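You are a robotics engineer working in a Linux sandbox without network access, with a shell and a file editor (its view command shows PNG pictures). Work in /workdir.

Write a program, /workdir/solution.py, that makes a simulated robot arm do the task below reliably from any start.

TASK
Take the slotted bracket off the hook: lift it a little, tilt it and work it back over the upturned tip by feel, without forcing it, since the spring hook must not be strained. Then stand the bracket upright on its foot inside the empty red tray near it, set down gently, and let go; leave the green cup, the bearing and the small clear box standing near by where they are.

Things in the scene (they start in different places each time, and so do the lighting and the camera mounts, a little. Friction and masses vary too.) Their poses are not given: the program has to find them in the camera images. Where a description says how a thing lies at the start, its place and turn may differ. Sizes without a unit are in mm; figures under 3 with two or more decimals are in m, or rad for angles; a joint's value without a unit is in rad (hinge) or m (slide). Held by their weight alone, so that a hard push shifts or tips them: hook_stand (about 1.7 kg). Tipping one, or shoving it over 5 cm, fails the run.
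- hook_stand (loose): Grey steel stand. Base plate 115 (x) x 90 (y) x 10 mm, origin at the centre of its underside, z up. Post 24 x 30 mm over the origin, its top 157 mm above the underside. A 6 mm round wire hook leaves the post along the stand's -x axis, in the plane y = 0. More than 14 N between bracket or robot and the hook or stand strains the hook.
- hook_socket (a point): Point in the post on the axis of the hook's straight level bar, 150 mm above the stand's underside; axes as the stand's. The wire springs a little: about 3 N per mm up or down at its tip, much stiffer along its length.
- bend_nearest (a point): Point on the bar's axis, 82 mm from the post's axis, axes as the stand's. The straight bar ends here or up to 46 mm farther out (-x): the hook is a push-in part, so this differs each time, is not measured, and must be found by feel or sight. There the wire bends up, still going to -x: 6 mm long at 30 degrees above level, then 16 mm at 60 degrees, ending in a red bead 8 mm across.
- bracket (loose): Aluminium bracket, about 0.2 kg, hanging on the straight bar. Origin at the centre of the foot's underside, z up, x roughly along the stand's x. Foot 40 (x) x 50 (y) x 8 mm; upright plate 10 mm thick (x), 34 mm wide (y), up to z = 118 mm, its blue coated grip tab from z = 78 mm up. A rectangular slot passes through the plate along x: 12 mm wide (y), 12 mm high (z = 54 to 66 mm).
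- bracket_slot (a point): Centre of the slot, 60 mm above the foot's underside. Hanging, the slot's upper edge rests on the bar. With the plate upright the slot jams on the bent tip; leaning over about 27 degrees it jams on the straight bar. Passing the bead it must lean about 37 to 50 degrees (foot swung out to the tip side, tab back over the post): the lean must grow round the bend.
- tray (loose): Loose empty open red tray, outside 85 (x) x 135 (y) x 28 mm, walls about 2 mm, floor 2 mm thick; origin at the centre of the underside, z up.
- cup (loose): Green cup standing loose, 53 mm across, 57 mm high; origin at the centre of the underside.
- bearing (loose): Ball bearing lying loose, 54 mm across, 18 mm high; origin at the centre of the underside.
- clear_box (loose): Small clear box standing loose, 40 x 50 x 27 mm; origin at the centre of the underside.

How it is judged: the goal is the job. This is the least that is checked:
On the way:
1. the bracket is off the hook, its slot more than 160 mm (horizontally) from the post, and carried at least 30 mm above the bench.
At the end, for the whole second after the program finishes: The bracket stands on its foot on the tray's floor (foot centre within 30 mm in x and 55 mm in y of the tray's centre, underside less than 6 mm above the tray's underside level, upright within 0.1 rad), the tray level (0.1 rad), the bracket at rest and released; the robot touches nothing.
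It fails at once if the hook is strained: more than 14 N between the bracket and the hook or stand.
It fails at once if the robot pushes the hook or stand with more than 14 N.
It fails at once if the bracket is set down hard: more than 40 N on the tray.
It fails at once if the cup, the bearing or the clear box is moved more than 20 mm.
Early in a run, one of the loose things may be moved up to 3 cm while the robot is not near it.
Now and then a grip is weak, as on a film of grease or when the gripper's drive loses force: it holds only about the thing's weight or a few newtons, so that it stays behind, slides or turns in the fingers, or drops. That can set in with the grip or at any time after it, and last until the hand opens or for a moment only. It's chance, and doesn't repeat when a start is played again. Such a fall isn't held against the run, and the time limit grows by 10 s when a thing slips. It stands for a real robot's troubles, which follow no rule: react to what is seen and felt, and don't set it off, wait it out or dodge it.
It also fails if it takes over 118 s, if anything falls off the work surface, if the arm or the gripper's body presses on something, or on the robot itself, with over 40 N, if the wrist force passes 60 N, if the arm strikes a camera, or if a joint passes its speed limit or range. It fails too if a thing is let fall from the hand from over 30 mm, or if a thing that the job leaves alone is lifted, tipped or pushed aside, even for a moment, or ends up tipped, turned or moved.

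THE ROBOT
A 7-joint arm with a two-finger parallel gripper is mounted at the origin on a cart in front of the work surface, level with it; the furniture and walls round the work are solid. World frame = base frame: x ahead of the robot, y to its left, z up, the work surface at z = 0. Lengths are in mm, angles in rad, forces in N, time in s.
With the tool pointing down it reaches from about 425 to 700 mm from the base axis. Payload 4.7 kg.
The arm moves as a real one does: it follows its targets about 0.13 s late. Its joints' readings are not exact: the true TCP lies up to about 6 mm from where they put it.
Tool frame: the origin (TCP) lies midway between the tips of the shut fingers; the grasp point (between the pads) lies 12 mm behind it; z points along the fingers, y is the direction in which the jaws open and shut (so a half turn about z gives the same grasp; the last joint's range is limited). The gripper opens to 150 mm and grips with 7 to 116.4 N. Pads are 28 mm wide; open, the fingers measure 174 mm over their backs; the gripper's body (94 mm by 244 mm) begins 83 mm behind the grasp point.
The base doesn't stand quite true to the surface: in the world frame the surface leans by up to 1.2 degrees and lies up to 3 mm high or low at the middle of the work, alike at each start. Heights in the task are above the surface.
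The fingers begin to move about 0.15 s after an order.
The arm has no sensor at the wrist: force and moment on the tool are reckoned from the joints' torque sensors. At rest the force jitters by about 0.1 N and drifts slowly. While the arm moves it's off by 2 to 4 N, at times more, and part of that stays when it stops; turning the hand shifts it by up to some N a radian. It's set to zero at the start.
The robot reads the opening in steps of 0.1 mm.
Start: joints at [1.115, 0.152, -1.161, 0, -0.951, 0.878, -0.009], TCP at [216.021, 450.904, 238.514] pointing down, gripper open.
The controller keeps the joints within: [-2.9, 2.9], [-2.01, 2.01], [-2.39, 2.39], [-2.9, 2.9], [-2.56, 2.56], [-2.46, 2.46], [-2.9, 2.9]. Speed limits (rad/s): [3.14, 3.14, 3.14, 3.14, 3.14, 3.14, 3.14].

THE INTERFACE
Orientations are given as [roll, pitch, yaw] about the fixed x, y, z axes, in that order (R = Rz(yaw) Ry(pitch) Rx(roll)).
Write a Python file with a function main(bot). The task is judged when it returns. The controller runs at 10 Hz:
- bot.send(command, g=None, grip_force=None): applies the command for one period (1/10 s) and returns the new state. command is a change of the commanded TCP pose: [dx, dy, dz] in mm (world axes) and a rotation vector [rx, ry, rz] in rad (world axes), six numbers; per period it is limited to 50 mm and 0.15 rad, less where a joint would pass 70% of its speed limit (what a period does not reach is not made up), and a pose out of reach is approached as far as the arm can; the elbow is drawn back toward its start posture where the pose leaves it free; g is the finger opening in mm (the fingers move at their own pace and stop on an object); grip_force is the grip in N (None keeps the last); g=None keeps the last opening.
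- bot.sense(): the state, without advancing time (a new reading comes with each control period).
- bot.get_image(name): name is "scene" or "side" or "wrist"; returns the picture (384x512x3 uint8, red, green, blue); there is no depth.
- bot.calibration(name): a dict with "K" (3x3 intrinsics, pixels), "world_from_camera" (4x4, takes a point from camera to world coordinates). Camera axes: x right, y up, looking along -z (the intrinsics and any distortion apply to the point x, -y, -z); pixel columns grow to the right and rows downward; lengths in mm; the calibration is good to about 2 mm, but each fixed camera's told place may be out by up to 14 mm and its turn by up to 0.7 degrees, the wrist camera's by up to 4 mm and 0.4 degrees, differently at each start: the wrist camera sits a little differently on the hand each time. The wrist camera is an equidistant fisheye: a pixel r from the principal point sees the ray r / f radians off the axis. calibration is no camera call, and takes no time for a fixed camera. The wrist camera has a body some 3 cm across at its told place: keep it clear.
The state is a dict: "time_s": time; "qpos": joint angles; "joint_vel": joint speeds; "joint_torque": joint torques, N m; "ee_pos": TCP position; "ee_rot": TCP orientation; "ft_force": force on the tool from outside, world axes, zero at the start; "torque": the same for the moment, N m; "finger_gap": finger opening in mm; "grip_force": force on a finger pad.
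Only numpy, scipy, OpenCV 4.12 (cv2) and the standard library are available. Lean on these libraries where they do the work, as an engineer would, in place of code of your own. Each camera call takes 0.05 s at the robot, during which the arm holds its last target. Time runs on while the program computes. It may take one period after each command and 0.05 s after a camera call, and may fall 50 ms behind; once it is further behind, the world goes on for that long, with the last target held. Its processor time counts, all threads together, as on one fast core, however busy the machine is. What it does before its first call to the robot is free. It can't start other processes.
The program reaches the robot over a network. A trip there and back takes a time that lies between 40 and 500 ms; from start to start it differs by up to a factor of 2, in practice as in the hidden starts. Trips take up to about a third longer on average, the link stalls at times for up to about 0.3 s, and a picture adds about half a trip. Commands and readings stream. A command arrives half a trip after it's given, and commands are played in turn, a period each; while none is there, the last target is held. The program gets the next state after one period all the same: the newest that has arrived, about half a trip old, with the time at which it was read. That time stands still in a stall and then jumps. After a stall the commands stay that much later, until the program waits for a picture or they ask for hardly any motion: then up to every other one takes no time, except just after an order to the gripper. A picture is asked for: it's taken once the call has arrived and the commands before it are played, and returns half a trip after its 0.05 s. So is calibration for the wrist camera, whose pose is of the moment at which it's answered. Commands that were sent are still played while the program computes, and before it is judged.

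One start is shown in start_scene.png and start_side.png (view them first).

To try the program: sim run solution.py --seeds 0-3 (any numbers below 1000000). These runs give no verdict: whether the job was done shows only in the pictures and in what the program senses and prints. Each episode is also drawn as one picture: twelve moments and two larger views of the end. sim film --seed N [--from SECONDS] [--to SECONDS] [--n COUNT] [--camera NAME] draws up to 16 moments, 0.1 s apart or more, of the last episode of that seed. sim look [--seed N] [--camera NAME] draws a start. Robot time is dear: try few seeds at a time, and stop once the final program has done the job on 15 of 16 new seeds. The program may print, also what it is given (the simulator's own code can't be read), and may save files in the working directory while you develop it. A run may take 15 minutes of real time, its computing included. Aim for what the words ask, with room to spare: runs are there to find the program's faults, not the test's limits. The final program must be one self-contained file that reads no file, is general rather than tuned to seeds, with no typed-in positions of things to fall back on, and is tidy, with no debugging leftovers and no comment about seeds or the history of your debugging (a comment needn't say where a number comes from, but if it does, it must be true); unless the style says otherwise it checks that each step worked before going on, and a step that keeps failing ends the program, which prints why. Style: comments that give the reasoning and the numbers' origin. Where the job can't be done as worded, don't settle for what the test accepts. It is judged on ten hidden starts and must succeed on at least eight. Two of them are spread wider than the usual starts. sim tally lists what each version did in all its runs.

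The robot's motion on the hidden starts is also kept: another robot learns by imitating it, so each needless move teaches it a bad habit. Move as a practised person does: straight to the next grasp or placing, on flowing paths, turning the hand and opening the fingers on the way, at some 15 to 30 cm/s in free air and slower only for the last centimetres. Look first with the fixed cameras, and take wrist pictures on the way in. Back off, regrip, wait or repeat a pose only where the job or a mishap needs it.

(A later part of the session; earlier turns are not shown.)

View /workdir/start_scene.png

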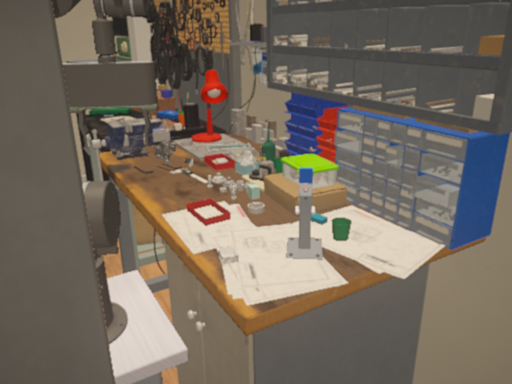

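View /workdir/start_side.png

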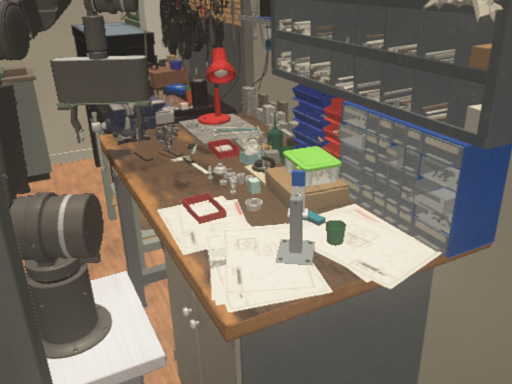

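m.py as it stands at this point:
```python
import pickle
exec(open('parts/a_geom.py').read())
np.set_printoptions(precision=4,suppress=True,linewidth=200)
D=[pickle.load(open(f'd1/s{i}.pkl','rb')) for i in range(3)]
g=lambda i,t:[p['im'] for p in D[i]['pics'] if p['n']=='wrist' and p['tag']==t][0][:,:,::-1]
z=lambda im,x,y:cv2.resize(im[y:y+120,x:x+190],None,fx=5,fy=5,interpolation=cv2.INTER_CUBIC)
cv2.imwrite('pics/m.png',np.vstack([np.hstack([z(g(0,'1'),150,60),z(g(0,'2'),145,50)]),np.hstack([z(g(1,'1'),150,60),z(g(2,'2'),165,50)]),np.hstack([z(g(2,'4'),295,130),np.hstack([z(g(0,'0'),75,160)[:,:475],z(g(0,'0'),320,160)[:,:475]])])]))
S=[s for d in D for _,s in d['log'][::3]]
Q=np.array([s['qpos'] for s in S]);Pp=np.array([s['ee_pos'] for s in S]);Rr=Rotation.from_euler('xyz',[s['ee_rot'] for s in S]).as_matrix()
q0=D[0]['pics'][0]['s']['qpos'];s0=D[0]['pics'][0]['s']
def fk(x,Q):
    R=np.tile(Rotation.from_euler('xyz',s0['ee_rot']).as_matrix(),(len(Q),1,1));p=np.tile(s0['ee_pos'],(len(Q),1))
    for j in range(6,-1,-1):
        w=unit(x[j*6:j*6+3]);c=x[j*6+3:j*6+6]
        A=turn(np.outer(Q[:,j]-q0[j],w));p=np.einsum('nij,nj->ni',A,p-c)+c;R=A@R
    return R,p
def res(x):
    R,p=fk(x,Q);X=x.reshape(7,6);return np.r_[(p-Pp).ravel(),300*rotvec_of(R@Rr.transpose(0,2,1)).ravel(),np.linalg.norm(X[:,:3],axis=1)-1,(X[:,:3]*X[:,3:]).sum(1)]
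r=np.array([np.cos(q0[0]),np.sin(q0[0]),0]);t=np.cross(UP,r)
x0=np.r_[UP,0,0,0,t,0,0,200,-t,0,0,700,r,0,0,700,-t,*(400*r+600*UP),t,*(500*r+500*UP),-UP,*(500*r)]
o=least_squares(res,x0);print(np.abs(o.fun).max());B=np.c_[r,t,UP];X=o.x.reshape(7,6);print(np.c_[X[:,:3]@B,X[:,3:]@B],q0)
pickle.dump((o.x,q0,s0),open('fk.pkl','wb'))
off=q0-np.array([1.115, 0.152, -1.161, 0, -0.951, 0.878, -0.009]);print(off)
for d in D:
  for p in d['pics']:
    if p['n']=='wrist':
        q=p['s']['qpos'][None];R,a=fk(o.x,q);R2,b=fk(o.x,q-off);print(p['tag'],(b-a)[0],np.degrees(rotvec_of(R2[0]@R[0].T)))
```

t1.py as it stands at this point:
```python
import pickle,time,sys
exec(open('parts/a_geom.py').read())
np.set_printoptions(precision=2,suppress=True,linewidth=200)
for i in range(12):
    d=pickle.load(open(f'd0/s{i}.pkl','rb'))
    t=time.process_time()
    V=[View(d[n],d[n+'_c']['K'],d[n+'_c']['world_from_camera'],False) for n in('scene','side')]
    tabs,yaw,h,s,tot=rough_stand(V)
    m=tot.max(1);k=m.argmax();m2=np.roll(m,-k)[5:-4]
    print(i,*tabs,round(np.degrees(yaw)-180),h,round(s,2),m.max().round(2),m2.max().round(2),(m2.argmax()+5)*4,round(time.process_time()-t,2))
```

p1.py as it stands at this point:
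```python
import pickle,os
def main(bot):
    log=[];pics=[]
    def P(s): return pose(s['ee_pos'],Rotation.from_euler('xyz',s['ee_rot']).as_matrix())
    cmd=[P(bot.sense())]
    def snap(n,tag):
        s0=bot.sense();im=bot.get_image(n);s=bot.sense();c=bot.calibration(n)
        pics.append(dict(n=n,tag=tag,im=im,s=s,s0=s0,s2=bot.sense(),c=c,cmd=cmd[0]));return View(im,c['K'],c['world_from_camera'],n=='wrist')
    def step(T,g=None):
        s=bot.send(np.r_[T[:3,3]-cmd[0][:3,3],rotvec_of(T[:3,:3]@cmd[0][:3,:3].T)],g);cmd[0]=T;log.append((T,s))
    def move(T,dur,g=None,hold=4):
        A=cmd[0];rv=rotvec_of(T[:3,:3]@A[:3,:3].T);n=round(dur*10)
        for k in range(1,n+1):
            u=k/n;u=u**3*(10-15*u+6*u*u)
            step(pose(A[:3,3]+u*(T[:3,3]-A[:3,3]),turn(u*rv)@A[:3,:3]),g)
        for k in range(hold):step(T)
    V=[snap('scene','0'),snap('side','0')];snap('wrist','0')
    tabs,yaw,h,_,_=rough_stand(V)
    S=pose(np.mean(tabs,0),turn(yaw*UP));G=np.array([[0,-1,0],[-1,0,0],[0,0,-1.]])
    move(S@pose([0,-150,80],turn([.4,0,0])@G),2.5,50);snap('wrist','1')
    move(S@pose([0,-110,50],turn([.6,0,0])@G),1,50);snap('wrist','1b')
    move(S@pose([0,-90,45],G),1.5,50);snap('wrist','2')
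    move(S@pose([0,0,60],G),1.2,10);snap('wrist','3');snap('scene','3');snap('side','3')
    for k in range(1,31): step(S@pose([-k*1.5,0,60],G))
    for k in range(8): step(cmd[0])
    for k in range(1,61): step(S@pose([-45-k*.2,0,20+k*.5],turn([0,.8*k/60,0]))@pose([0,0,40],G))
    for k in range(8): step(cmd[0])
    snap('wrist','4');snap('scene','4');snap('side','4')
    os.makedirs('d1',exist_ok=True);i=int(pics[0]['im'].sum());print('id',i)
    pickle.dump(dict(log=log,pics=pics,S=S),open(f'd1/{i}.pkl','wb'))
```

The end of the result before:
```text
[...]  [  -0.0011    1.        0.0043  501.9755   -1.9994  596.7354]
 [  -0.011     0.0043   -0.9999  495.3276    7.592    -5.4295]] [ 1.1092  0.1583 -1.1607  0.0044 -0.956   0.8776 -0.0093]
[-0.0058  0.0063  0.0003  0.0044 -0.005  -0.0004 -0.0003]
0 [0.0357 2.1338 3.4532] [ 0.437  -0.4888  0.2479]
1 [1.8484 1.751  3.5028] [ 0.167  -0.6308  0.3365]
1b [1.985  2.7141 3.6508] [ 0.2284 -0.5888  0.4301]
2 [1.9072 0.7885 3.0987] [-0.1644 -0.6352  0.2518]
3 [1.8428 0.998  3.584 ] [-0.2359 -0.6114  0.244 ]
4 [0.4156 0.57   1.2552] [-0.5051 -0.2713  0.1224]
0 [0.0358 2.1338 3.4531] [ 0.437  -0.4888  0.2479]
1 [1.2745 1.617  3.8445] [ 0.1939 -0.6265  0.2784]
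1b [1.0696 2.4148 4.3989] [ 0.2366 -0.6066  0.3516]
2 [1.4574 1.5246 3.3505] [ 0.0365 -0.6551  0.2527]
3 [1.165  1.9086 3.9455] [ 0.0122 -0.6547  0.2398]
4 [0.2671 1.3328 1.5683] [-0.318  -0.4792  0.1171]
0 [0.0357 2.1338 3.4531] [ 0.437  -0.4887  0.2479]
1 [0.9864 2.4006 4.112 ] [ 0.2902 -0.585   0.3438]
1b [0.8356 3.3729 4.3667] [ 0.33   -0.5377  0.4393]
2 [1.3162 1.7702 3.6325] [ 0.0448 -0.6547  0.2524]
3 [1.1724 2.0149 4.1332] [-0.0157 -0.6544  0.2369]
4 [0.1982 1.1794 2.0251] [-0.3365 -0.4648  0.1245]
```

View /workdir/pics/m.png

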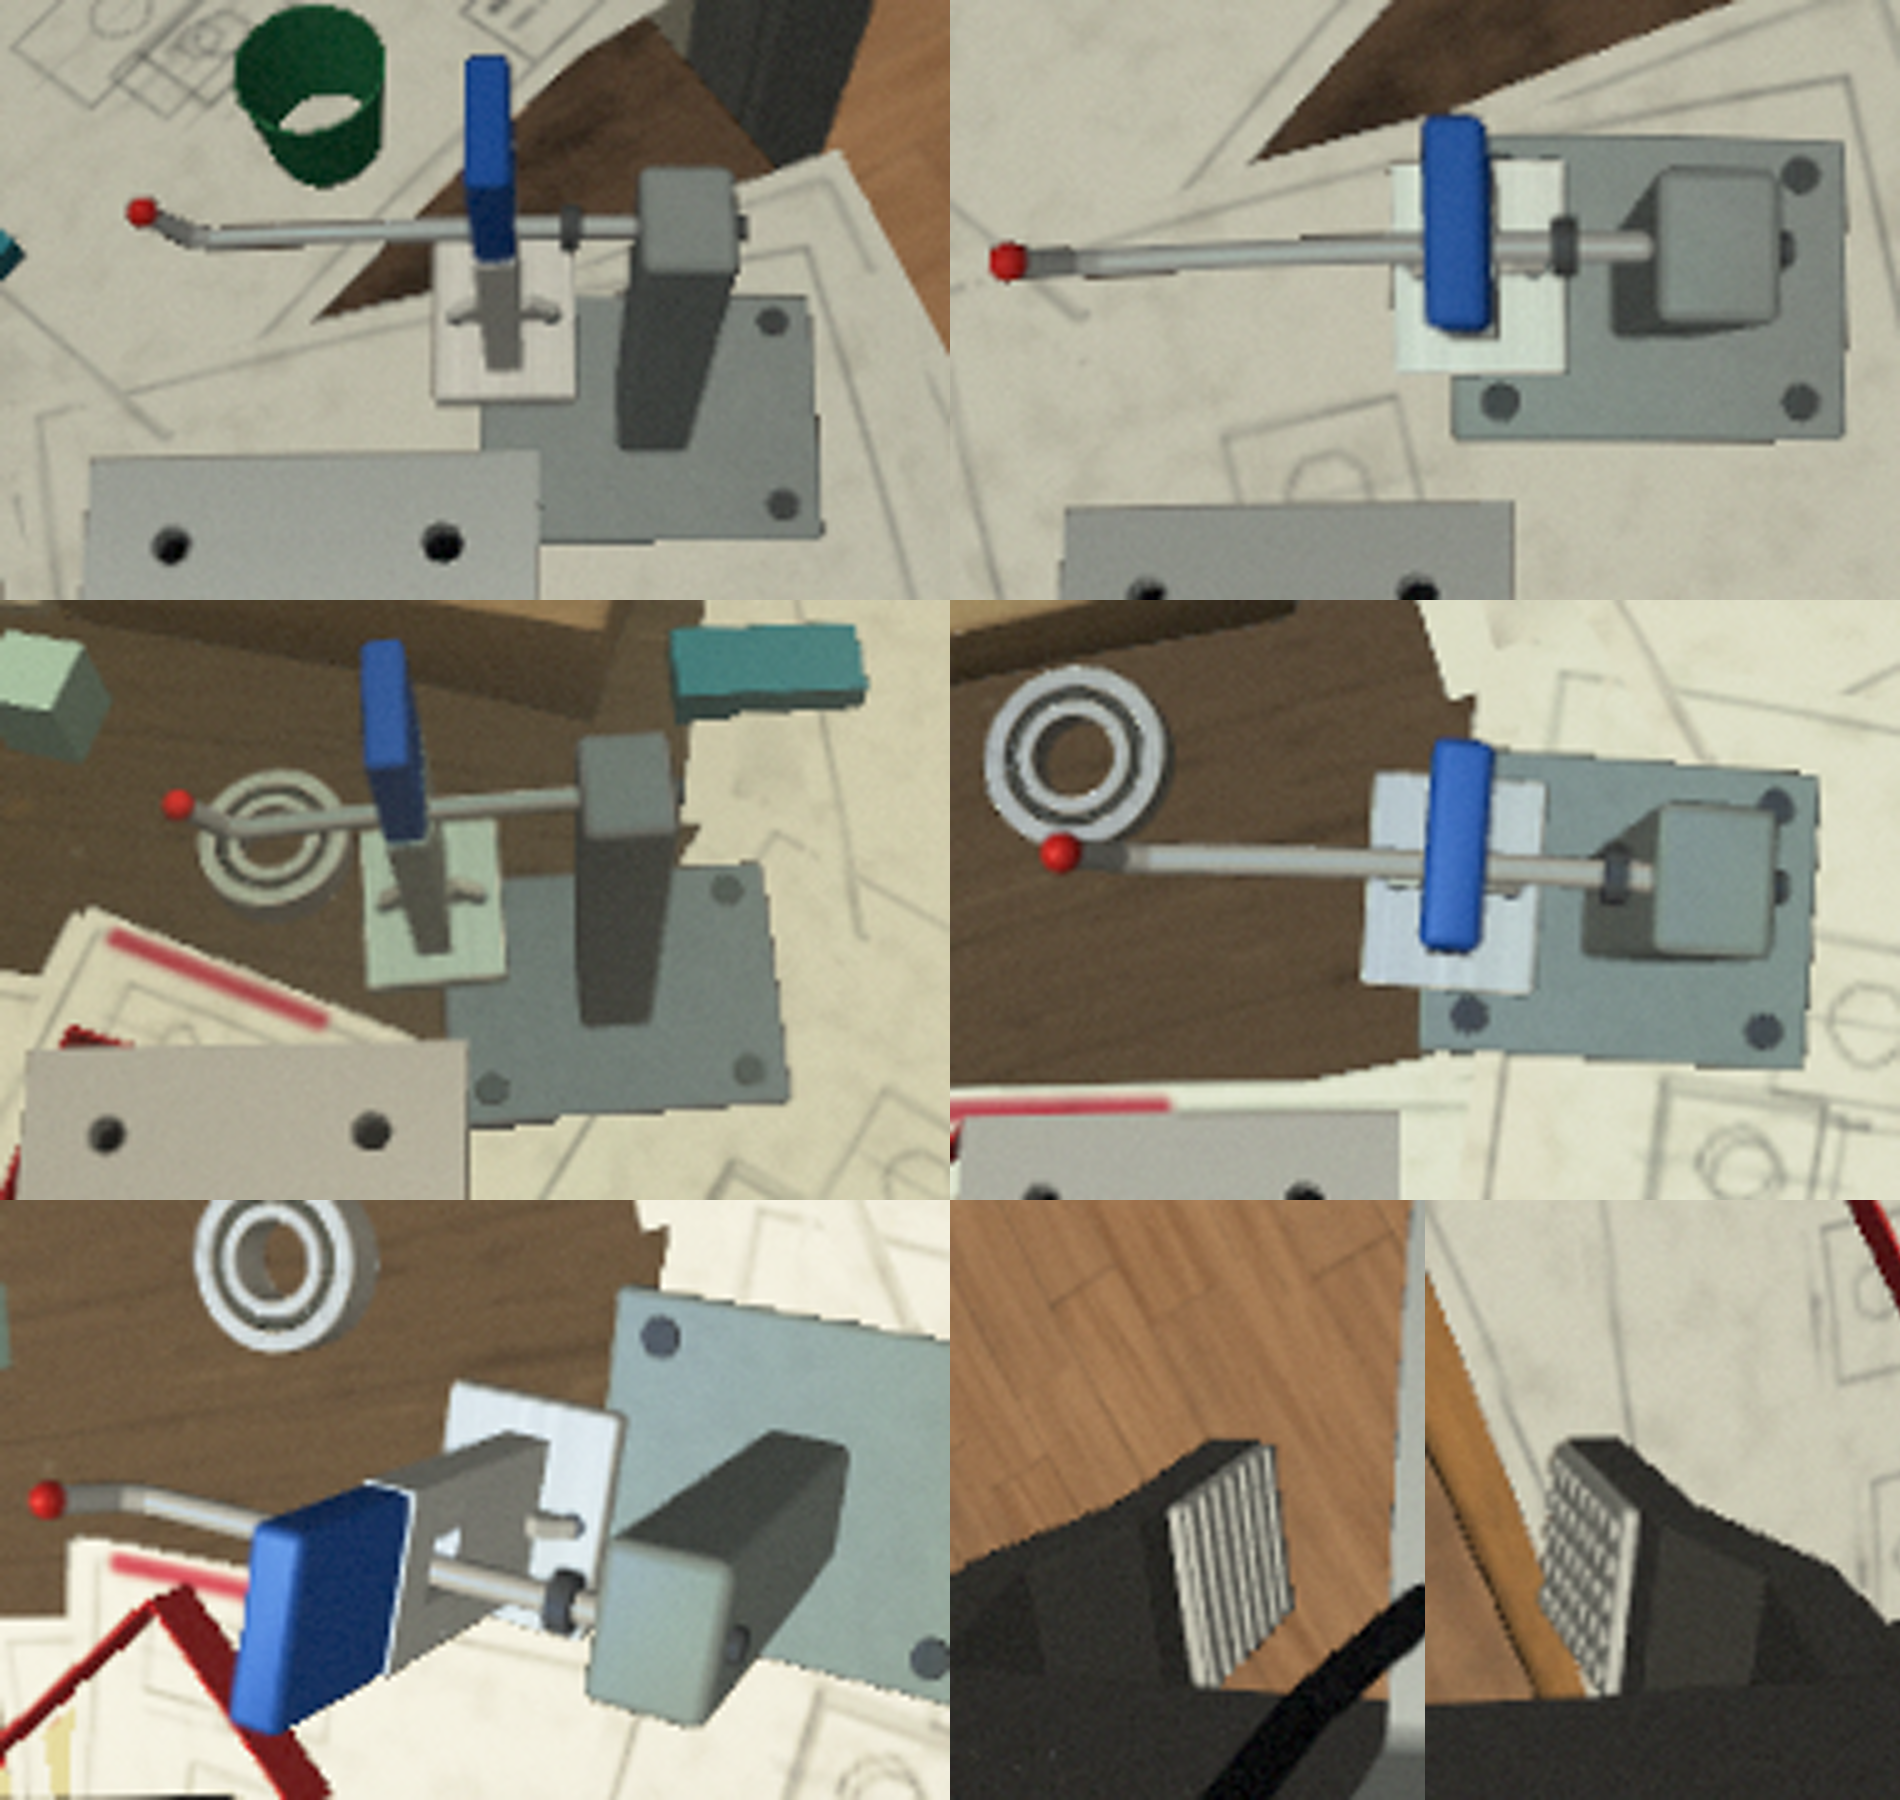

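```bash
cd /workdir; mkdir -p looks; time (for i in $(seq 100 159); do f=$(sim look --seed $i --camera wrist | awk '{print $2}'); mv $f looks/w$i.png; done); ls looks | wc -l
```

```text
60

real	2m48.460s
user	0m1.849s
sys	0m0.464s
```

```bash
cd /workdir; cat > hand.py <<'E'
import pickle,glob
exec(open('parts/a_geom.py').read())
np.set_printoptions(precision=2,suppress=True,linewidth=200)
D=[pickle.load(open(f'd0/s{i}.pkl','rb')) for i in range(12)]
ims=[d['wrist'] for d in D]+[cv2.imread(f)[:,:,::-1] for f in sorted(glob.glob('looks/*.png'))]
K=D[0]['wrist_c']['K']
d=pickle.load(open('d1/s0.pkl','rb'))
P=lambda s:pose(s['ee_pos'],Rotation.from_euler('xyz',s['ee_rot']).as_matrix())
Xs=[np.linalg.inv(P(p['s2']))@p['c']['world_from_camera'] for p in d['pics'] if p['n']=='wrist'];X=Xs[-1];print(repr(X.round(4)))
nom=View(ims[0],K,X,True)
ref=np.array([[184,169],[238,168.5],[182,224],[238,224],[170,285],[240,287.5]])
def cen(g,p,sgn):
    for _ in range(3):
        pt=cv2.getRectSubPix(g,(15,15),tuple(p));yy,xx=np.mgrid[-7:8,-7:8];r=np.hypot(xx,yy)
        bg=np.median(pt[r>6]);
        w=np.clip((1-pt/bg-.1)/.3,0,1) if sgn<0 else np.clip((pt/bg-1-.08)/.2,0,1)
        w*=r<6.5;p=p+[(w*xx).sum()/w.sum(),(w*yy).sum()/w.sum()]
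    return p
g0=ims[0].astype(np.float32).mean(-1);obs=[];fin=[]
for im in ims:
    g=im.astype(np.float32).mean(-1)
    m=cv2.matchTemplate(g[130:262,147:275],g0[160:232,177:245],cv2.TM_CCOEFF_NORMED);sh=np.array(cv2.minMaxLoc(m)[3])-30
    o=[cen(g,p+sh*(1 if k<4 else 1.15),-1 if k<4 else 1) for k,p in enumerate(ref)]
    obs.append(o)
    f=[]
    for x,sg in((119.5,1),(361.5,-1)):
        y=232+sh[1]*.5;xs=x+sh[0]*.5+np.arange(-5,5.01,.1)*sg
        pr=ndimage.map_coordinates(g,np.broadcast_arrays(y+np.arange(-6,7)[:,None],xs+sg*np.arange(-6,7)[:,None]*.13),order=1).mean(0)
        lo=pr[:15].mean();k=np.argmax(pr>lo+.4*(pr.max()-lo));f.append([xs[k],y])
    fin.append(f)
obs=np.array(obs);fin=np.array(fin);print(obs.mean(0),obs.std(0),fin.mean(0),fin.std(0))
print('slope finger/hole',np.polyfit(obs[:,:4,0].mean(1),fin[:,:,0].mean(1),1))
N=len(obs)
def res(x):
    H=x[:18].reshape(6,3);zf,yc=x[18:20];C=x[20:].reshape(N,6);r=[]
    for o,f,c in zip(obs,fin,C):
        nom.camera=pose(X[:3,3]+c[:3],turn(np.radians(c[3:]))@X[:3,:3])
        r.append(((nom.project(H)-o)/np.array([.12]*4+[.25]*2)[:,None]).ravel())
        r.append([(nom.at_height(f[k],zf)[1]-yc-s*75)/.15 for k,s in enumerate((1,-1))])
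        r.append(c/[1.7,1.7,1.7,.17,.17,.17])
    return np.concatenate(r)
H0=np.array([nom.eye+100*nom.ray(p) for p in obs.mean(0)])
o=least_squares(res,np.r_[H0.ravel(),-40,0,np.zeros(6*N)],loss='soft_l1',max_nfev=25)
C=o.x[20:].reshape(N,6);print(o.x[:18].reshape(6,3),o.x[18:20],C.std(0),np.abs(C).max(0),np.linalg.norm(C[:,:3],axis=1).max(),C[:12],o.fun.reshape(N,-1).std(0),sep='\n')
pickle.dump((X,o.x[:18].reshape(6,3),C),open('hand.pkl','wb'))
E
time python3 hand.py
```

```text
array([[  -0.  ,   -0.98,   -0.22,  -69.23],
       [  -1.  ,    0.  ,    0.  ,  -16.91],
       [  -0.  ,    0.22,   -0.98, -202.2 ],
       [   0.  ,    0.  ,    0.  ,    1.  ]])
[[180.14 161.67]
 [233.37 161.07]
 [177.16 215.26]
 [232.34 215.91]
 [163.95 274.78]
 [232.82 277.74]] [[5.15 5.89]
 [5.48 6.  ]
 [5.33 6.28]
 [5.69 6.37]
 [5.93 7.09]
 [6.45 7.26]] [[118.68 228.12]
 [359.49 228.12]] [[2.36 3.07]
 [2.84 3.07]]
slope finger/hole [  0.42 151.82]
[[ -57.41   10.13 -106.45]
 [ -57.01   -7.48 -103.34]
 [ -40.05   11.07 -110.6 ]
 [ -39.04   -7.15 -107.43]
 [ -22.38   14.83 -119.84]
 [ -20.01   -7.45 -115.8 ]]
[-38.51  -1.35]
[0.65 0.79 0.57 0.55 0.8  0.28]
[1.29 1.67 1.18 1.83 1.73 0.82]
1.8125072892829728
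[[-0.76  0.87  0.46 -0.34 -0.97  0.41]
 [-0.61 -1.19  0.31  1.04 -0.75 -0.32]
 [-0.98  0.43 -0.16 -0.21 -1.07  0.1 ]
 [ 0.22  0.09  0.8   0.02 -0.05  0.03]
 [ 0.43  0.45 -1.13  0.07  0.88 -0.08]
 [ 1.05  0.67 -0.7  -0.43  1.55 -0.14]
 [-0.28  0.46  0.59 -0.14 -0.36  0.11]
 [ 0.13 -0.88  0.53  0.43 -0.05 -0.15]
 [-0.32 -0.9   0.57  0.37 -0.39 -0.34]
 [-0.18  0.75  0.38 -0.39 -0.13  0.17]
 [-0.75 -0.87 -0.28  0.69 -0.56 -0.09]
 [-1.02  0.45 -0.39 -0.45 -0.99  0.14]]
[ 2.87  7.25  5.02  6.78  3.38  0.9   5.41  1.49  3.91  5.16  4.9   5.93 10.39  9.27  0.39  0.47  0.33  3.21  4.73  1.67]

real	0m47.534s
user	1m4.826s
sys	0m0.176s
```

```bash
cd /workdir; python3 - <<'E'
s=open('hand.py').read()
s=s.replace("o=least_squares(res,np.r_[H0.ravel(),-40,0,np.zeros(6*N)],loss='soft_l1',max_nfev=25)","""def jac(x):
    r0=res(x);J=np.zeros((len(r0),len(x)));e=1e-5
    for k in range(20):
        y=x.copy();y[k]+=e;J[:,k]=(res(y)-r0)/e
    for k in range(6):
        y=x.copy();y[20+k::6]+=e;dr=(res(y)-r0)/e
        for n in range(N):J[n*20:n*20+20,20+6*n+k]=dr[n*20:n*20+20]
    return J
o=least_squares(res,np.r_[H0.ravel(),-40,0,np.zeros(6*N)],jac,x_scale='jac',max_nfev=100);print(o.nfev,o.cost)
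o=least_squares(res,o.x,jac,x_scale='jac',loss='soft_l1',max_nfev=100);print(o.nfev,o.cost)""")
open('hand.py','w').write(s)
E
time python3 hand.py | tail -32
```

```text
 [5.33 6.28]
 [5.69 6.37]
 [5.93 7.09]
 [6.45 7.26]] [[118.68 228.12]
 [359.49 228.12]] [[2.36 3.07]
 [2.84 3.07]]
slope finger/hole [  0.42 151.82]
10 368.69189647415874
8 257.99184338199365
[[ -59.26    5.73 -122.01]
 [ -59.26   -9.27 -121.95]
 [ -45.62    5.68 -128.23]
 [ -45.55   -9.29 -128.02]
 [ -34.66    6.5  -141.5 ]
 [ -34.69  -10.29 -141.58]]
[-38.92  -1.4 ]
[1.59 1.48 1.7  0.15 0.11 0.16]
[3.46 3.53 3.42 0.37 0.27 0.36]
3.9494206312656632
[[-1.74  1.73  1.15  0.28  0.01  0.14]
 [-1.09 -2.42  0.51  0.1  -0.11  0.06]
 [-2.44  0.37 -0.39 -0.14  0.03 -0.09]
 [ 0.64  0.45  1.69  0.13 -0.13  0.02]
 [ 1.19 -0.02 -2.72  0.06  0.02  0.16]
 [ 2.99  1.04 -1.24 -0.04 -0.04 -0.16]
 [ 0.26  1.27  2.76  0.08 -0.14  0.07]
 [ 0.46 -1.45  0.93 -0.09 -0.12  0.18]
 [-0.53 -1.47  0.9  -0.16 -0.06 -0.14]
 [-0.03  1.35  1.45 -0.09  0.06  0.02]
 [-1.9  -2.05 -1.94  0.18 -0.01  0.07]
 [-2.56  0.34 -1.21 -0.36  0.03 -0.04]]
[0.49 0.39 0.32 0.47 0.48 0.37 0.44 0.38 1.69 0.34 1.24 0.34 0.35 0.43 0.93 0.87 1.   0.89 0.62 0.91]

real	0m6.436s
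user	0m18.520s
sys	0m0.284s
```

```bash
cd /workdir; python3 - <<'E'
s=open('p1.py').read()
a=s.index("    move(S@pose([0,-150,80]");b=s.index("    os.makedirs")
s=s[:a]+'''    X=pickle.load(open('hand.pkl','rb'))[0]
    move(S@pose([0,-150,80],turn([.4,0,0])@G),2.5,10);snap('wrist','1')
    move(S@pose([0,-90,55],G),1.5);snap('wrist','2')
    K=pics[-1]['c']['K'];nom=View(pics[-1]['im'],K,X,True)
    for k,(rx,ry,rz,u,v,dist) in enumerate([(0,0,.8,130,70,300),(0,0,1.5,380,120,310),(.3,0,1.5,256,60,290),(0,.4,.7,100,100,330),(0,.75,0,380,150,330),(0,.75,0,256,80,310),(0,.4,-.7,256,70,290),(0,0,-1.4,256,70,280),(0,0,-1.4,80,150,340),(0,-.4,-.6,400,90,330),(0,-.55,0,256,70,300),(.5,0,0,400,80,330),(.5,0,0,100,80,330),(-.25,0,0,256,95,290)]):
        R=turn([rx,ry,0])@turn([0,0,rz])@G
        p=np.array([35,0,-40])-R@(nom.eye+dist*nom.ray([u,v]));p[2]=max(p[2],65)
        move(S@pose(p,R),2.0);snap('wrist','c%d'%k)
'''+s[b:].replace('d1','d2')
open('p2.py','w').write(s)
E
cat parts/a_geom.py p2.py > probe2.py; sim run probe2.py --seeds 3-4; mv d2/57506324.pkl d2/s3.pkl; mv d2/56149573.pkl d2/s4.pkl
cat > cal.py <<'E'
import pickle,sys
exec(open('parts/a_geom.py').read())
np.set_printoptions(precision=2,suppress=True,linewidth=200)
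X,H,C=pickle.load(open('hand.pkl','rb'));fx,q0,s0=pickle.load(open('fk.pkl','rb'))
P=lambda s:pose(s['ee_pos'],Rotation.from_euler('xyz',s['ee_rot']).as_matrix())
T0=P(s0);W=unit(fx.reshape(7,6)[:,:3]);Cc=fx.reshape(7,6)[:,3:]
def fk(q):
    T=T0;A=turn(W*(q-q0)[:,None])
    for j in range(6,-1,-1):T=pose(Cc[j]-A[j]@Cc[j],A[j])@T
    return T
off=q0-np.array([1.115, 0.152, -1.161, 0, -0.951, 0.878, -0.009])
def six(c):return pose(c[:3],turn(np.radians(c[3:6])))
def outline(boxes,eye,spacing):
    # returns box idx, signs(3) in [-1,1], direction, outward
    out=[]
    for b,box in enumerate(boxes):
        c,h=box.mean(0),(box[1]-box[0])/2
        for ax,sg in itertools.product(range(3),itertools.product((-1,1),repeat=2)):
            o=[(ax+1)%3,(ax+2)%3];fr=[s*(eye[k]-c[k])>h[k] for s,k in zip(sg,o)]
            s=np.zeros(3);s[o]=sg
            if fr[0]==fr[1] or (b>0 and s[2]<0) or (len(boxes)==3 and b==1 and s[2]>0):continue
            n=max(2,round(2*h[ax]/spacing))
            for t in np.linspace(-1,1,n)*(1-3/h[ax]):
                q=s.copy();q[ax]=t;d=np.eye(3)[ax];w=unit(np.cross(d,eye-c-q*h));w*=np.sign(w@s)
                out.append(np.r_[b,q,d,w,s])
    return np.array(out)
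def pts(boxes,o,rad):
    b=o[:,0].astype(int);c,h=boxes.mean(1)[b],(boxes[:,1]-boxes[:,0])[b]/2
    return c+o[:,1:4]*h+rad[b][:,None]*(o[:,7:10]-o[:,10:13])
def free(px): 
    u,v=px[...,0],px[...,1];return ~((u>145)&(u<272)&(v>128))&(v<225)&~((u>140)&(u<335)&(v>190))
def match(v,p,d,rad):
    px=v.project(p);a=v.project(p+d)-px;L=np.linalg.norm(a,axis=1);a=unit(a);n=a[:,::-1]*[1,-1];t=np.arange(-rad-1,rad+1.01,.25)
    pr=sum(sample(v.image,px[:,None]+n[:,None]*t[:,None]+k*a[:,None]) for k in(-1,0,1))/3
    g=np.linalg.norm(ndimage.gaussian_filter1d(pr,2.5,axis=1,order=1),axis=-1)*4
    pk=(g[:,1:-1]>=g[:,:-2])&(g[:,1:-1]>g[:,2:]);sc=pk*g[:,1:-1]/(g[:,1:-1]+15)*np.exp(-.5*(t[1:-1]/rad)**2)
    k=sc.argmax(1)+1;i=np.arange(len(k));y0,y1,y2=g[i,k-1],g[i,k],g[i,k+1]
    o=t[k]+.125*(y0-y2)/np.minimum(y0-2*y1+y2,-1e-6)
    ok=(y1>7)&pk.any(1)&v.inside(px,4)&free(px)&(L>.25)
    return ok,px+n*o[:,None],n,y1/(y1+15)
def blob(mask,near,amin,amax):
    n,l,st,c=cv2.connectedComponentsWithStats((mask>.5).astype(np.uint8));k=[i for i in range(1,n) if amin<=st[i,4]<=amax]
    if not k:return None
    return c[min(k,key=lambda i:np.linalg.norm(c[i]-near))]
def beadpx(v,near):
    c=blob(v.red,near,12,90)
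    if c is None:return None
    for _ in range(2):
        pt=cv2.getRectSubPix(v.red,(13,13),tuple(c));yy,xx=np.mgrid[-6:7,-6:7];c=c+[(pt*xx).sum()/pt.sum(),(pt*yy).sum()/pt.sum()]
    return c
runs=[]
for i in range(5):
    d=pickle.load(open(f'd{1 if i<3 else 2}/s{i}.pkl','rb'));V=[]
    for p in d['pics']:
        if p['n']=='wrist' and p['tag']!='0':
            v=View(p['im'],p['c']['K'],np.eye(4),True);v.q=p['s']['qpos'];v.tau=p['s']['joint_torque'];v.tag=p['tag'];v.f0=v.focal.copy();v.c0=v.centre.copy();V.append(v)
    runs.append(dict(V=V,S=d['S'],X=pose(X[:3,3]+C[i,:3],turn(np.radians(C[i,3:]))@X[:3,:3])))
# globals: 0:7 offs(mrad) 7:13 mount 13 f 14:16 c 16:21 radii 21:24 coat 24 base z0 25:28 compliance ; per run: stand6, hang, y, rx,ry,rz, bend, bead y, bead z, camrot3
NG=28;NR=17
g0=np.r_[off*1e3,np.zeros(9),1,2,1,.3,2,0,0,0,2,0,0,0];gs=np.r_[.01,[10]*5,.01,3,3,3,.5,.5,.5,3,3,3,[1]*5,.5,.5,.5,3,[.001]*3]
rs=np.r_[50,50,5,1.5,1.5,20,50,2,3,3,8,50,1,2,.07,.07,.03]
def setup(g,r,x):
    pv=pose([-50,0,-125]);M=six(g[7:13])@pv@six(np.r_[0,0,0,x[14:17]])@np.linalg.inv(pv)@r['X']
    for v in r['V']:
        q=v.q-g[:7]*1e-3;q[[1,2,4]]-=g[25:28]*1e-3*(v.tau-s0['joint_torque'])[[1,2,4]]
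        v.camera=fk(q)@M;v.focal=v.f0+g[13];v.centre=v.c0+g[14:16]
    S=r['S0']@pose([0,0,150])@six(x[:6])@pose([0,0,-150])
    B=S@pose([-x[6],0,153],turn(np.radians(x[8:11])))@pose([0,x[7],-66])
    sb=STAND_BOXES.copy();sb[0,0,2]=g[24];bb=BRACKET_BOXES.copy();bb[2,0,:2]-=g[21:23];bb[2,1]+=g[21:24]
    return [(S,sb,g[16:18]),(B,bb,g[18:21])],apply(S,[-x[11]-BEAD_OUT,x[12],150+BEAD_UP+x[13]])
def assoc(g,r,x,rad):
    parts,bead=setup(g,r,x);r['M']=[]
    for v in r['V']:
        for k,(F,bx,ra) in enumerate(parts):
            o=outline(bx,apply(np.linalg.inv(F),v.eye),3);p=apply(F,pts(bx,o,ra));hid=np.zeros(len(p),bool)
            for k2,(F2,b2,_) in enumerate(parts):
                I=np.linalg.inv(F2)
                for j in range(len(b2)):hid|=hidden_by(b2[j:j+1]+np.array([[-1],[1]]),apply(I,p),apply(I,v.eye))&~((k2==k)&(o[:,0]==j))
            ok,t,n,w=match(v,p,o[:,4:7]@F[:3,:3].T,rad);ok&=~hid;r['M'].append((v,k,o[ok],t[ok],n[ok],w[ok]))
        b=beadpx(v,v.project(bead));v.bead=b if b is not None and np.linalg.norm(b-v.project(bead))<rad+2 and free(b) else None
def rres(g,r,x):
    parts,bead=setup(g,r,x)
    return np.concatenate([((v.project(apply(parts[k][0],pts(parts[k][1],o,parts[k][2])))-t)*n).sum(1)*w/.3 for v,k,o,t,n,w in r['M']]+[np.tile((v.project(bead)-v.bead)/.3,5) for v in r['V'] if v.bead is not None])
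def solve(g,xs,gs,its=3):
    for it in range(its):
        N=NG+NR*len(runs);z=np.r_[g,*xs];z0=np.r_[g0,*[r['x0'] for r in runs]];sg=np.r_[gs,np.tile(rs,len(runs))];A=np.diag(sg**-2);b=(z0-z)/sg**2;cost=0
        for i,(r,x) in enumerate(zip(runs,xs)):
            y=np.r_[g,x];f=rres(g,r,x);J=np.array([(rres((y+e)[:NG],r,(y+e)[NG:])-f)/1e-4 for e in np.eye(len(y))*1e-4]).T
            w=1/(1+f*f)/4;ix=np.r_[:NG,NG+NR*i:NG+NR*i+NR];A[np.ix_(ix,ix)]+=J.T@(J*w[:,None]);b[ix]-=J.T@(w*f);cost+=np.log1p(f*f).sum()
        z=z+np.linalg.solve(A,b);g=z[:NG];xs=list(z[NG:].reshape(-1,NR))
    return g,xs,cost,np.sqrt(np.diag(np.linalg.inv(A)))[:NG]
xs=[]
for r in runs:
    v=[v for v in r['V'] if v.tag=='2'][0];v.camera=fk(v.q-off)@r['X']
    tab=v.at_height(blob(v.blue,v.project(r['S'][:3,3]),200,1500),203);bead=v.at_height(beadpx(v,v.project(tab+r['S'][:3,:3]@[-60,0,-36])),167)
    yaw=np.arctan2(*(tab-bead)[1::-1]);yaws=yaw+np.radians(np.arange(-6,6.1,1));hs=np.arange(30,90,1.5)
    sc,tabs=search_stand(v,tab-[0,0,18],yaws,hs,np.array([0.]),1.2);i,j,_=np.unravel_index(sc.argmax(),sc.shape)
    R=turn(yaws[i]*UP);r['S0']=pose(tab*[1,1,0]+hs[j]*R[:,0],R);x=np.zeros(NR);x[6]=hs[j];x[11]=hs[j]+np.linalg.norm((tab-bead)[:2])-BEAD_OUT;r['x0']=x;xs.append(x)
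g=g0.copy()
def show(tag):
    print(tag,'cost',cost);
    for n,a,b in[('off',0,7),('mount',7,13),('K',13,16),('rad',16,21),('coat',21,25),('compl',25,28)]:print(' ',n,g[a:b],'+-',sd[a:b])
    for r,x in zip(runs,xs):S=setup(g,r,x)[0][0][0];print('  ',S[:3,3],np.degrees(S[:2,2]),x[6:])
for rad,k in((8,.01),(5,.3),(3,1),(2,1),(2,1)):
    for r,x in zip(runs,xs):assoc(g,r,x,rad)
    g,xs,cost,sd=solve(g,xs,gs*k)
show('free')
gs2=gs.copy();gs2[25:28]=.3;g,xs,cost,sd=solve(g,xs,gs2,5);show('compl')
gs2=gs.copy();gs2[:7]=.01;g,xs,cost,sd=solve(g,xs,gs2,5);show('fixed off')
gs2[13:16]=.01;g,xs,cost,sd=solve(g,xs,gs2,5);show('fixed off,K')
tiles=[]
for r,x in zip(runs[3:],xs[3:]):
    parts,bead=setup(g,r,x)
    for v in r['V'][:8]:
        im=cv2.resize(v.image[:,:,::-1].astype(np.uint8),None,fx=3,fy=3,interpolation=cv2.INTER_CUBIC)
        for v2,k,o,t,n,w in r['M']:
            if v2 is v:
                for p in np.r_[v.project(apply(parts[k][0],pts(parts[k][1],o,parts[k][2]))),[v.project(bead)]]:cv2.circle(im,tuple(np.round(p*3+1).astype(int)),1,(0,255,0),-1)
        tiles.append(cv2.getRectSubPix(im,(480,400),tuple(3*v.project(apply(parts[0][0],[-35,0,110])))))
cv2.imwrite('pics/m.png',np.vstack([np.hstack(tiles[i:i+4]) for i in range(0,16,4)]))
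g0[:7]=0;gs2[13:16]=3;g,xs,cost,sd=solve(g,xs,gs2,8);show('zero off')
E
time OMP_NUM_THREADS=1 python3 cal.py
```

View /workdir/pics/m.png

```text
seed 3: ran (50.33 s, 0.38 s of it while the program computed)
  peaks (forces smoothed over 0.04 s; joint_speed as a share of its limit): {'wrist_N': 32.56, 'joint_speed': 0.66}
  printed:
    id 57506324
seed 4: ran (54.61 s, 0.41 s of it while the program computed)
  peaks (forces smoothed over 0.04 s; joint_speed as a share of its limit): {'wrist_N': 2.5, 'joint_speed': 0.42}
  printed:
    id 56149573
seed 3 drawn, picture: /workdir/pics/film_17_3.png
seed 4 drawn, picture: /workdir/pics/film_17_4.png
2 run
free cost 7211.339773969604
  off [-5.75  2.9   3.74 -2.15  6.59  2.35 -0.3 ] +- [0.01 0.77 0.67 0.08 1.19 1.1  0.01]
  mount [ 0.66 -0.64 -0.08  0.29  0.15  0.86] +- [0.35 0.64 0.43 0.15 0.09 0.03]
  K [0.09 1.57 1.05] +- [0.3  0.81 0.44]
  rad [3.82 3.43 3.14 0.1  2.02] +- [0.23 0.1  0.22 0.11 0.25]
  coat [-0.1  -0.16 -0.57  5.32] +- [0.06 0.07 0.19 0.41]
  compl [-0. -0.  0.] +- [0. 0. 0.]
   [481.41 -40.01  -1.17] [-0.45  0.52] [ 47.33  -0.06  -0.18  -0.01   0.54 119.3    0.27  -0.05   0.08  -0.01  -0.01]
   [535.32 182.5   -2.36] [-0.42  0.5 ] [54.34  0.07 -0.1  -0.37  0.54 95.24  0.41  0.33  0.04  0.09 -0.02]
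   [533.44 134.86  -2.08] [-0.54  0.57] [ 49.73  -0.18  -0.43   0.04  -1.76 109.49  -0.21  -0.34   0.03   0.02  -0.03]
   [518.8   15.78  -1.62] [-0.64  0.52] [54.02  0.08 -0.01 -0.22  1.77 86.27 -0.03 -0.04 -0.06  0.01  0.04]
   [497.33 179.82  -2.86] [-0.51  0.97] [ 35.62   0.29   0.04   0.24   2.93 100.54   0.39   0.38  -0.09  -0.1    0.02]
compl cost 6966.039355453899
  off [-5.75  1.38  1.83 -1.89  8.16  4.31 -0.3 ] +- [0.01 0.81 0.76 0.08 1.29 1.25 0.01]
  mount [ 0.87 -0.19  0.15  0.16  0.22  0.87] +- [0.35 0.65 0.43 0.15 0.09 0.03]
  K [0.08 1.13 1.59] +- [0.3  0.82 0.45]
  rad [3.87 3.36 3.16 0.09 2.08] +- [0.23 0.1  0.22 0.11 0.25]
  coat [-0.11 -0.12 -0.52  5.06] +- [0.06 0.07 0.19 0.42]
  compl [-0.04 -0.03  0.11] +- [0.01 0.01 0.01]
   [482.88 -40.    -1.97] [-0.56  0.5 ] [ 47.41  -0.05  -0.15  -0.02   0.54 119.56   0.21  -0.24   0.03  -0.04   0.  ]
   [536.22 183.07  -3.16] [-0.49  0.45] [54.36  0.06 -0.1  -0.36  0.51 95.95  0.34  0.03  0.02  0.09 -0.02]
   [534.88 135.44  -2.63] [-0.66  0.49] [ 49.81  -0.18  -0.36  -0.01  -1.73 109.64  -0.25  -0.52  -0.01  -0.02  -0.03]
   [519.56  15.71  -2.4 ] [-0.63  0.52] [54.1   0.05  0.01 -0.22  1.67 86.28 -0.16  0.13 -0.01  0.04  0.03]
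   [498.08 179.66  -3.68] [-0.52  1.07] [ 35.76   0.3    0.03   0.31   2.89 100.78   0.47   0.39  -0.02  -0.07   0.02]
fixed off cost 19495.56000749136
  off [-5.75  6.31  0.34  4.41 -5.04 -0.41 -0.3 ] +- [0.01 0.01 0.01 0.01 0.01 0.01 0.01]
  mount [ 1.35  3.23  9.33 -0.02  0.43  0.94] +- [0.46 0.8  0.65 0.18 0.1  0.04]
  K [-2.05 -2.56  2.02] +- [0.47 0.99 0.56]
  rad [ 4.77  4.18  3.28 -0.03  2.29] +- [0.33 0.16 0.29 0.16 0.37]
  coat [ 0.01 -0.05 -1.05  4.39] +- [0.1  0.09 0.27 0.57]
  compl [-0. -0.  0.] +- [0. 0. 0.]
   [489.65 -43.79  -0.31] [-0.45  2.05] [ 46.14  -1.12   0.06  -0.15   2.24 115.59   0.69  -0.42   0.13   0.09  -0.02]
   [544.46 180.53   0.28] [-1.48  1.18] [53.56  0.07 -0.34 -0.03  1.23 90.74  1.74  2.07  0.17  0.17 -0.06]
   [542.05 132.64  -0.38] [-0.78  2.07] [ 47.64  -0.76  -0.23   0.69  -1.62 106.4   -0.37  -1.3    0.24   0.18  -0.02]
   [528.68  12.53  -2.78] [-1.58  0.88] [54.26  0.3   0.05 -0.    1.73 86.37 -0.65  0.44 -0.3  -0.14  0.08]
   [507.99 178.51  -3.72] [-1.56  1.24] [ 36.06   0.42   0.03   0.61   2.61 101.07   0.99  -0.52  -0.25  -0.3    0.02]
fixed off,K cost 19010.624143490782
  off [-5.75  6.31  0.34  4.41 -5.04 -0.41 -0.3 ] +- [0.01 0.01 0.01 0.01 0.01 0.01 0.01]
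  mount [-0.47  1.44  7.8   0.26  0.02  0.93] +- [0.12 0.13 0.12 0.05 0.05 0.02]
  K [-0. -0.  0.] +- [0.01 0.01 0.01]
  rad [ 4.37  3.56  3.42 -0.28  1.77] +- [0.3  0.15 0.26 0.15 0.35]
  coat [-0.15 -0.03 -0.63  5.44] +- [0.09 0.09 0.25 0.52]
  compl [-0. -0.  0.] +- [0. 0. 0.]
   [489.97 -42.56  -0.5 ] [-0.13  1.92] [ 45.37  -1.97   0.53  -0.32   1.89 114.65  -0.05   0.33   0.09   0.1   -0.03]
   [543.87 181.63  -0.06] [-1.35  0.86] [53.87  0.03 -0.28 -0.27  1.56 90.08  1.89  2.73  0.16  0.17 -0.06]
   [542.39 134.56   0.19] [-0.79  1.97] [ 47.19  -1.1    0.09   0.16  -1.54 105.35  -0.25  -1.6    0.14   0.15  -0.03]
   [528.48  12.69  -2.81] [-1.64  0.78] [54.22  0.4   0.07 -0.18  2.22 86.18 -0.47  0.4  -0.21 -0.15  0.1 ]
   [507.56 178.97  -3.23] [-1.49  0.96] [ 36.     0.28   0.16   0.4    2.81 100.98   0.78  -0.57  -0.17  -0.29   0.03]
zero off cost 12409.861447959342
  off [-0.   -0.    0.01 -0.01  0.01 -0.01 -0.  ] +- [0.01 0.01 0.01 0.01 0.01 0.01 0.01]
  mount [ 0.64  2.43  2.63 -0.01  0.28  1.01] +- [0.39 0.71 0.51 0.17 0.09 0.03]
  K [ 0.23 -1.78  1.42] +- [0.35 0.89 0.49]
  rad [ 4.39  3.46  3.72 -0.35  1.48] +- [0.26 0.13 0.22 0.13 0.29]
  coat [-0.12 -0.17 -0.89  3.09] +- [0.07 0.08 0.22 0.46]
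  compl [-0. -0.  0.] +- [0. 0. 0.]
   [484.49 -44.64  -2.84] [-0.07  1.4 ] [ 46.69  -0.66   0.09   0.06   0.88 117.72   0.41   0.82   0.16   0.05  -0.02]
   [540.16 178.72  -3.13] [-0.67  0.8 ] [54.55  0.12 -0.15 -0.46  0.9  93.93  1.17  1.55  0.1   0.17 -0.05]
   [537.55 130.04  -3.23] [-0.4   1.59] [ 49.04  -0.46  -0.31   0.47  -1.75 108.36  -0.11   0.17   0.24   0.11  -0.03]
   [523.73  11.66  -3.95] [-0.85  0.63] [54.46  0.1  -0.01 -0.07  2.25 86.66 -0.73  0.04 -0.23 -0.1   0.09]
   [503.35 177.08  -3.9 ] [-0.82  1.1 ] [ 35.74   0.41  -0.03   0.53   2.97 100.99   0.44  -0.48  -0.27  -0.22   0.02]

real	0m19.814s
user	0m19.724s
sys	0m0.312s
```

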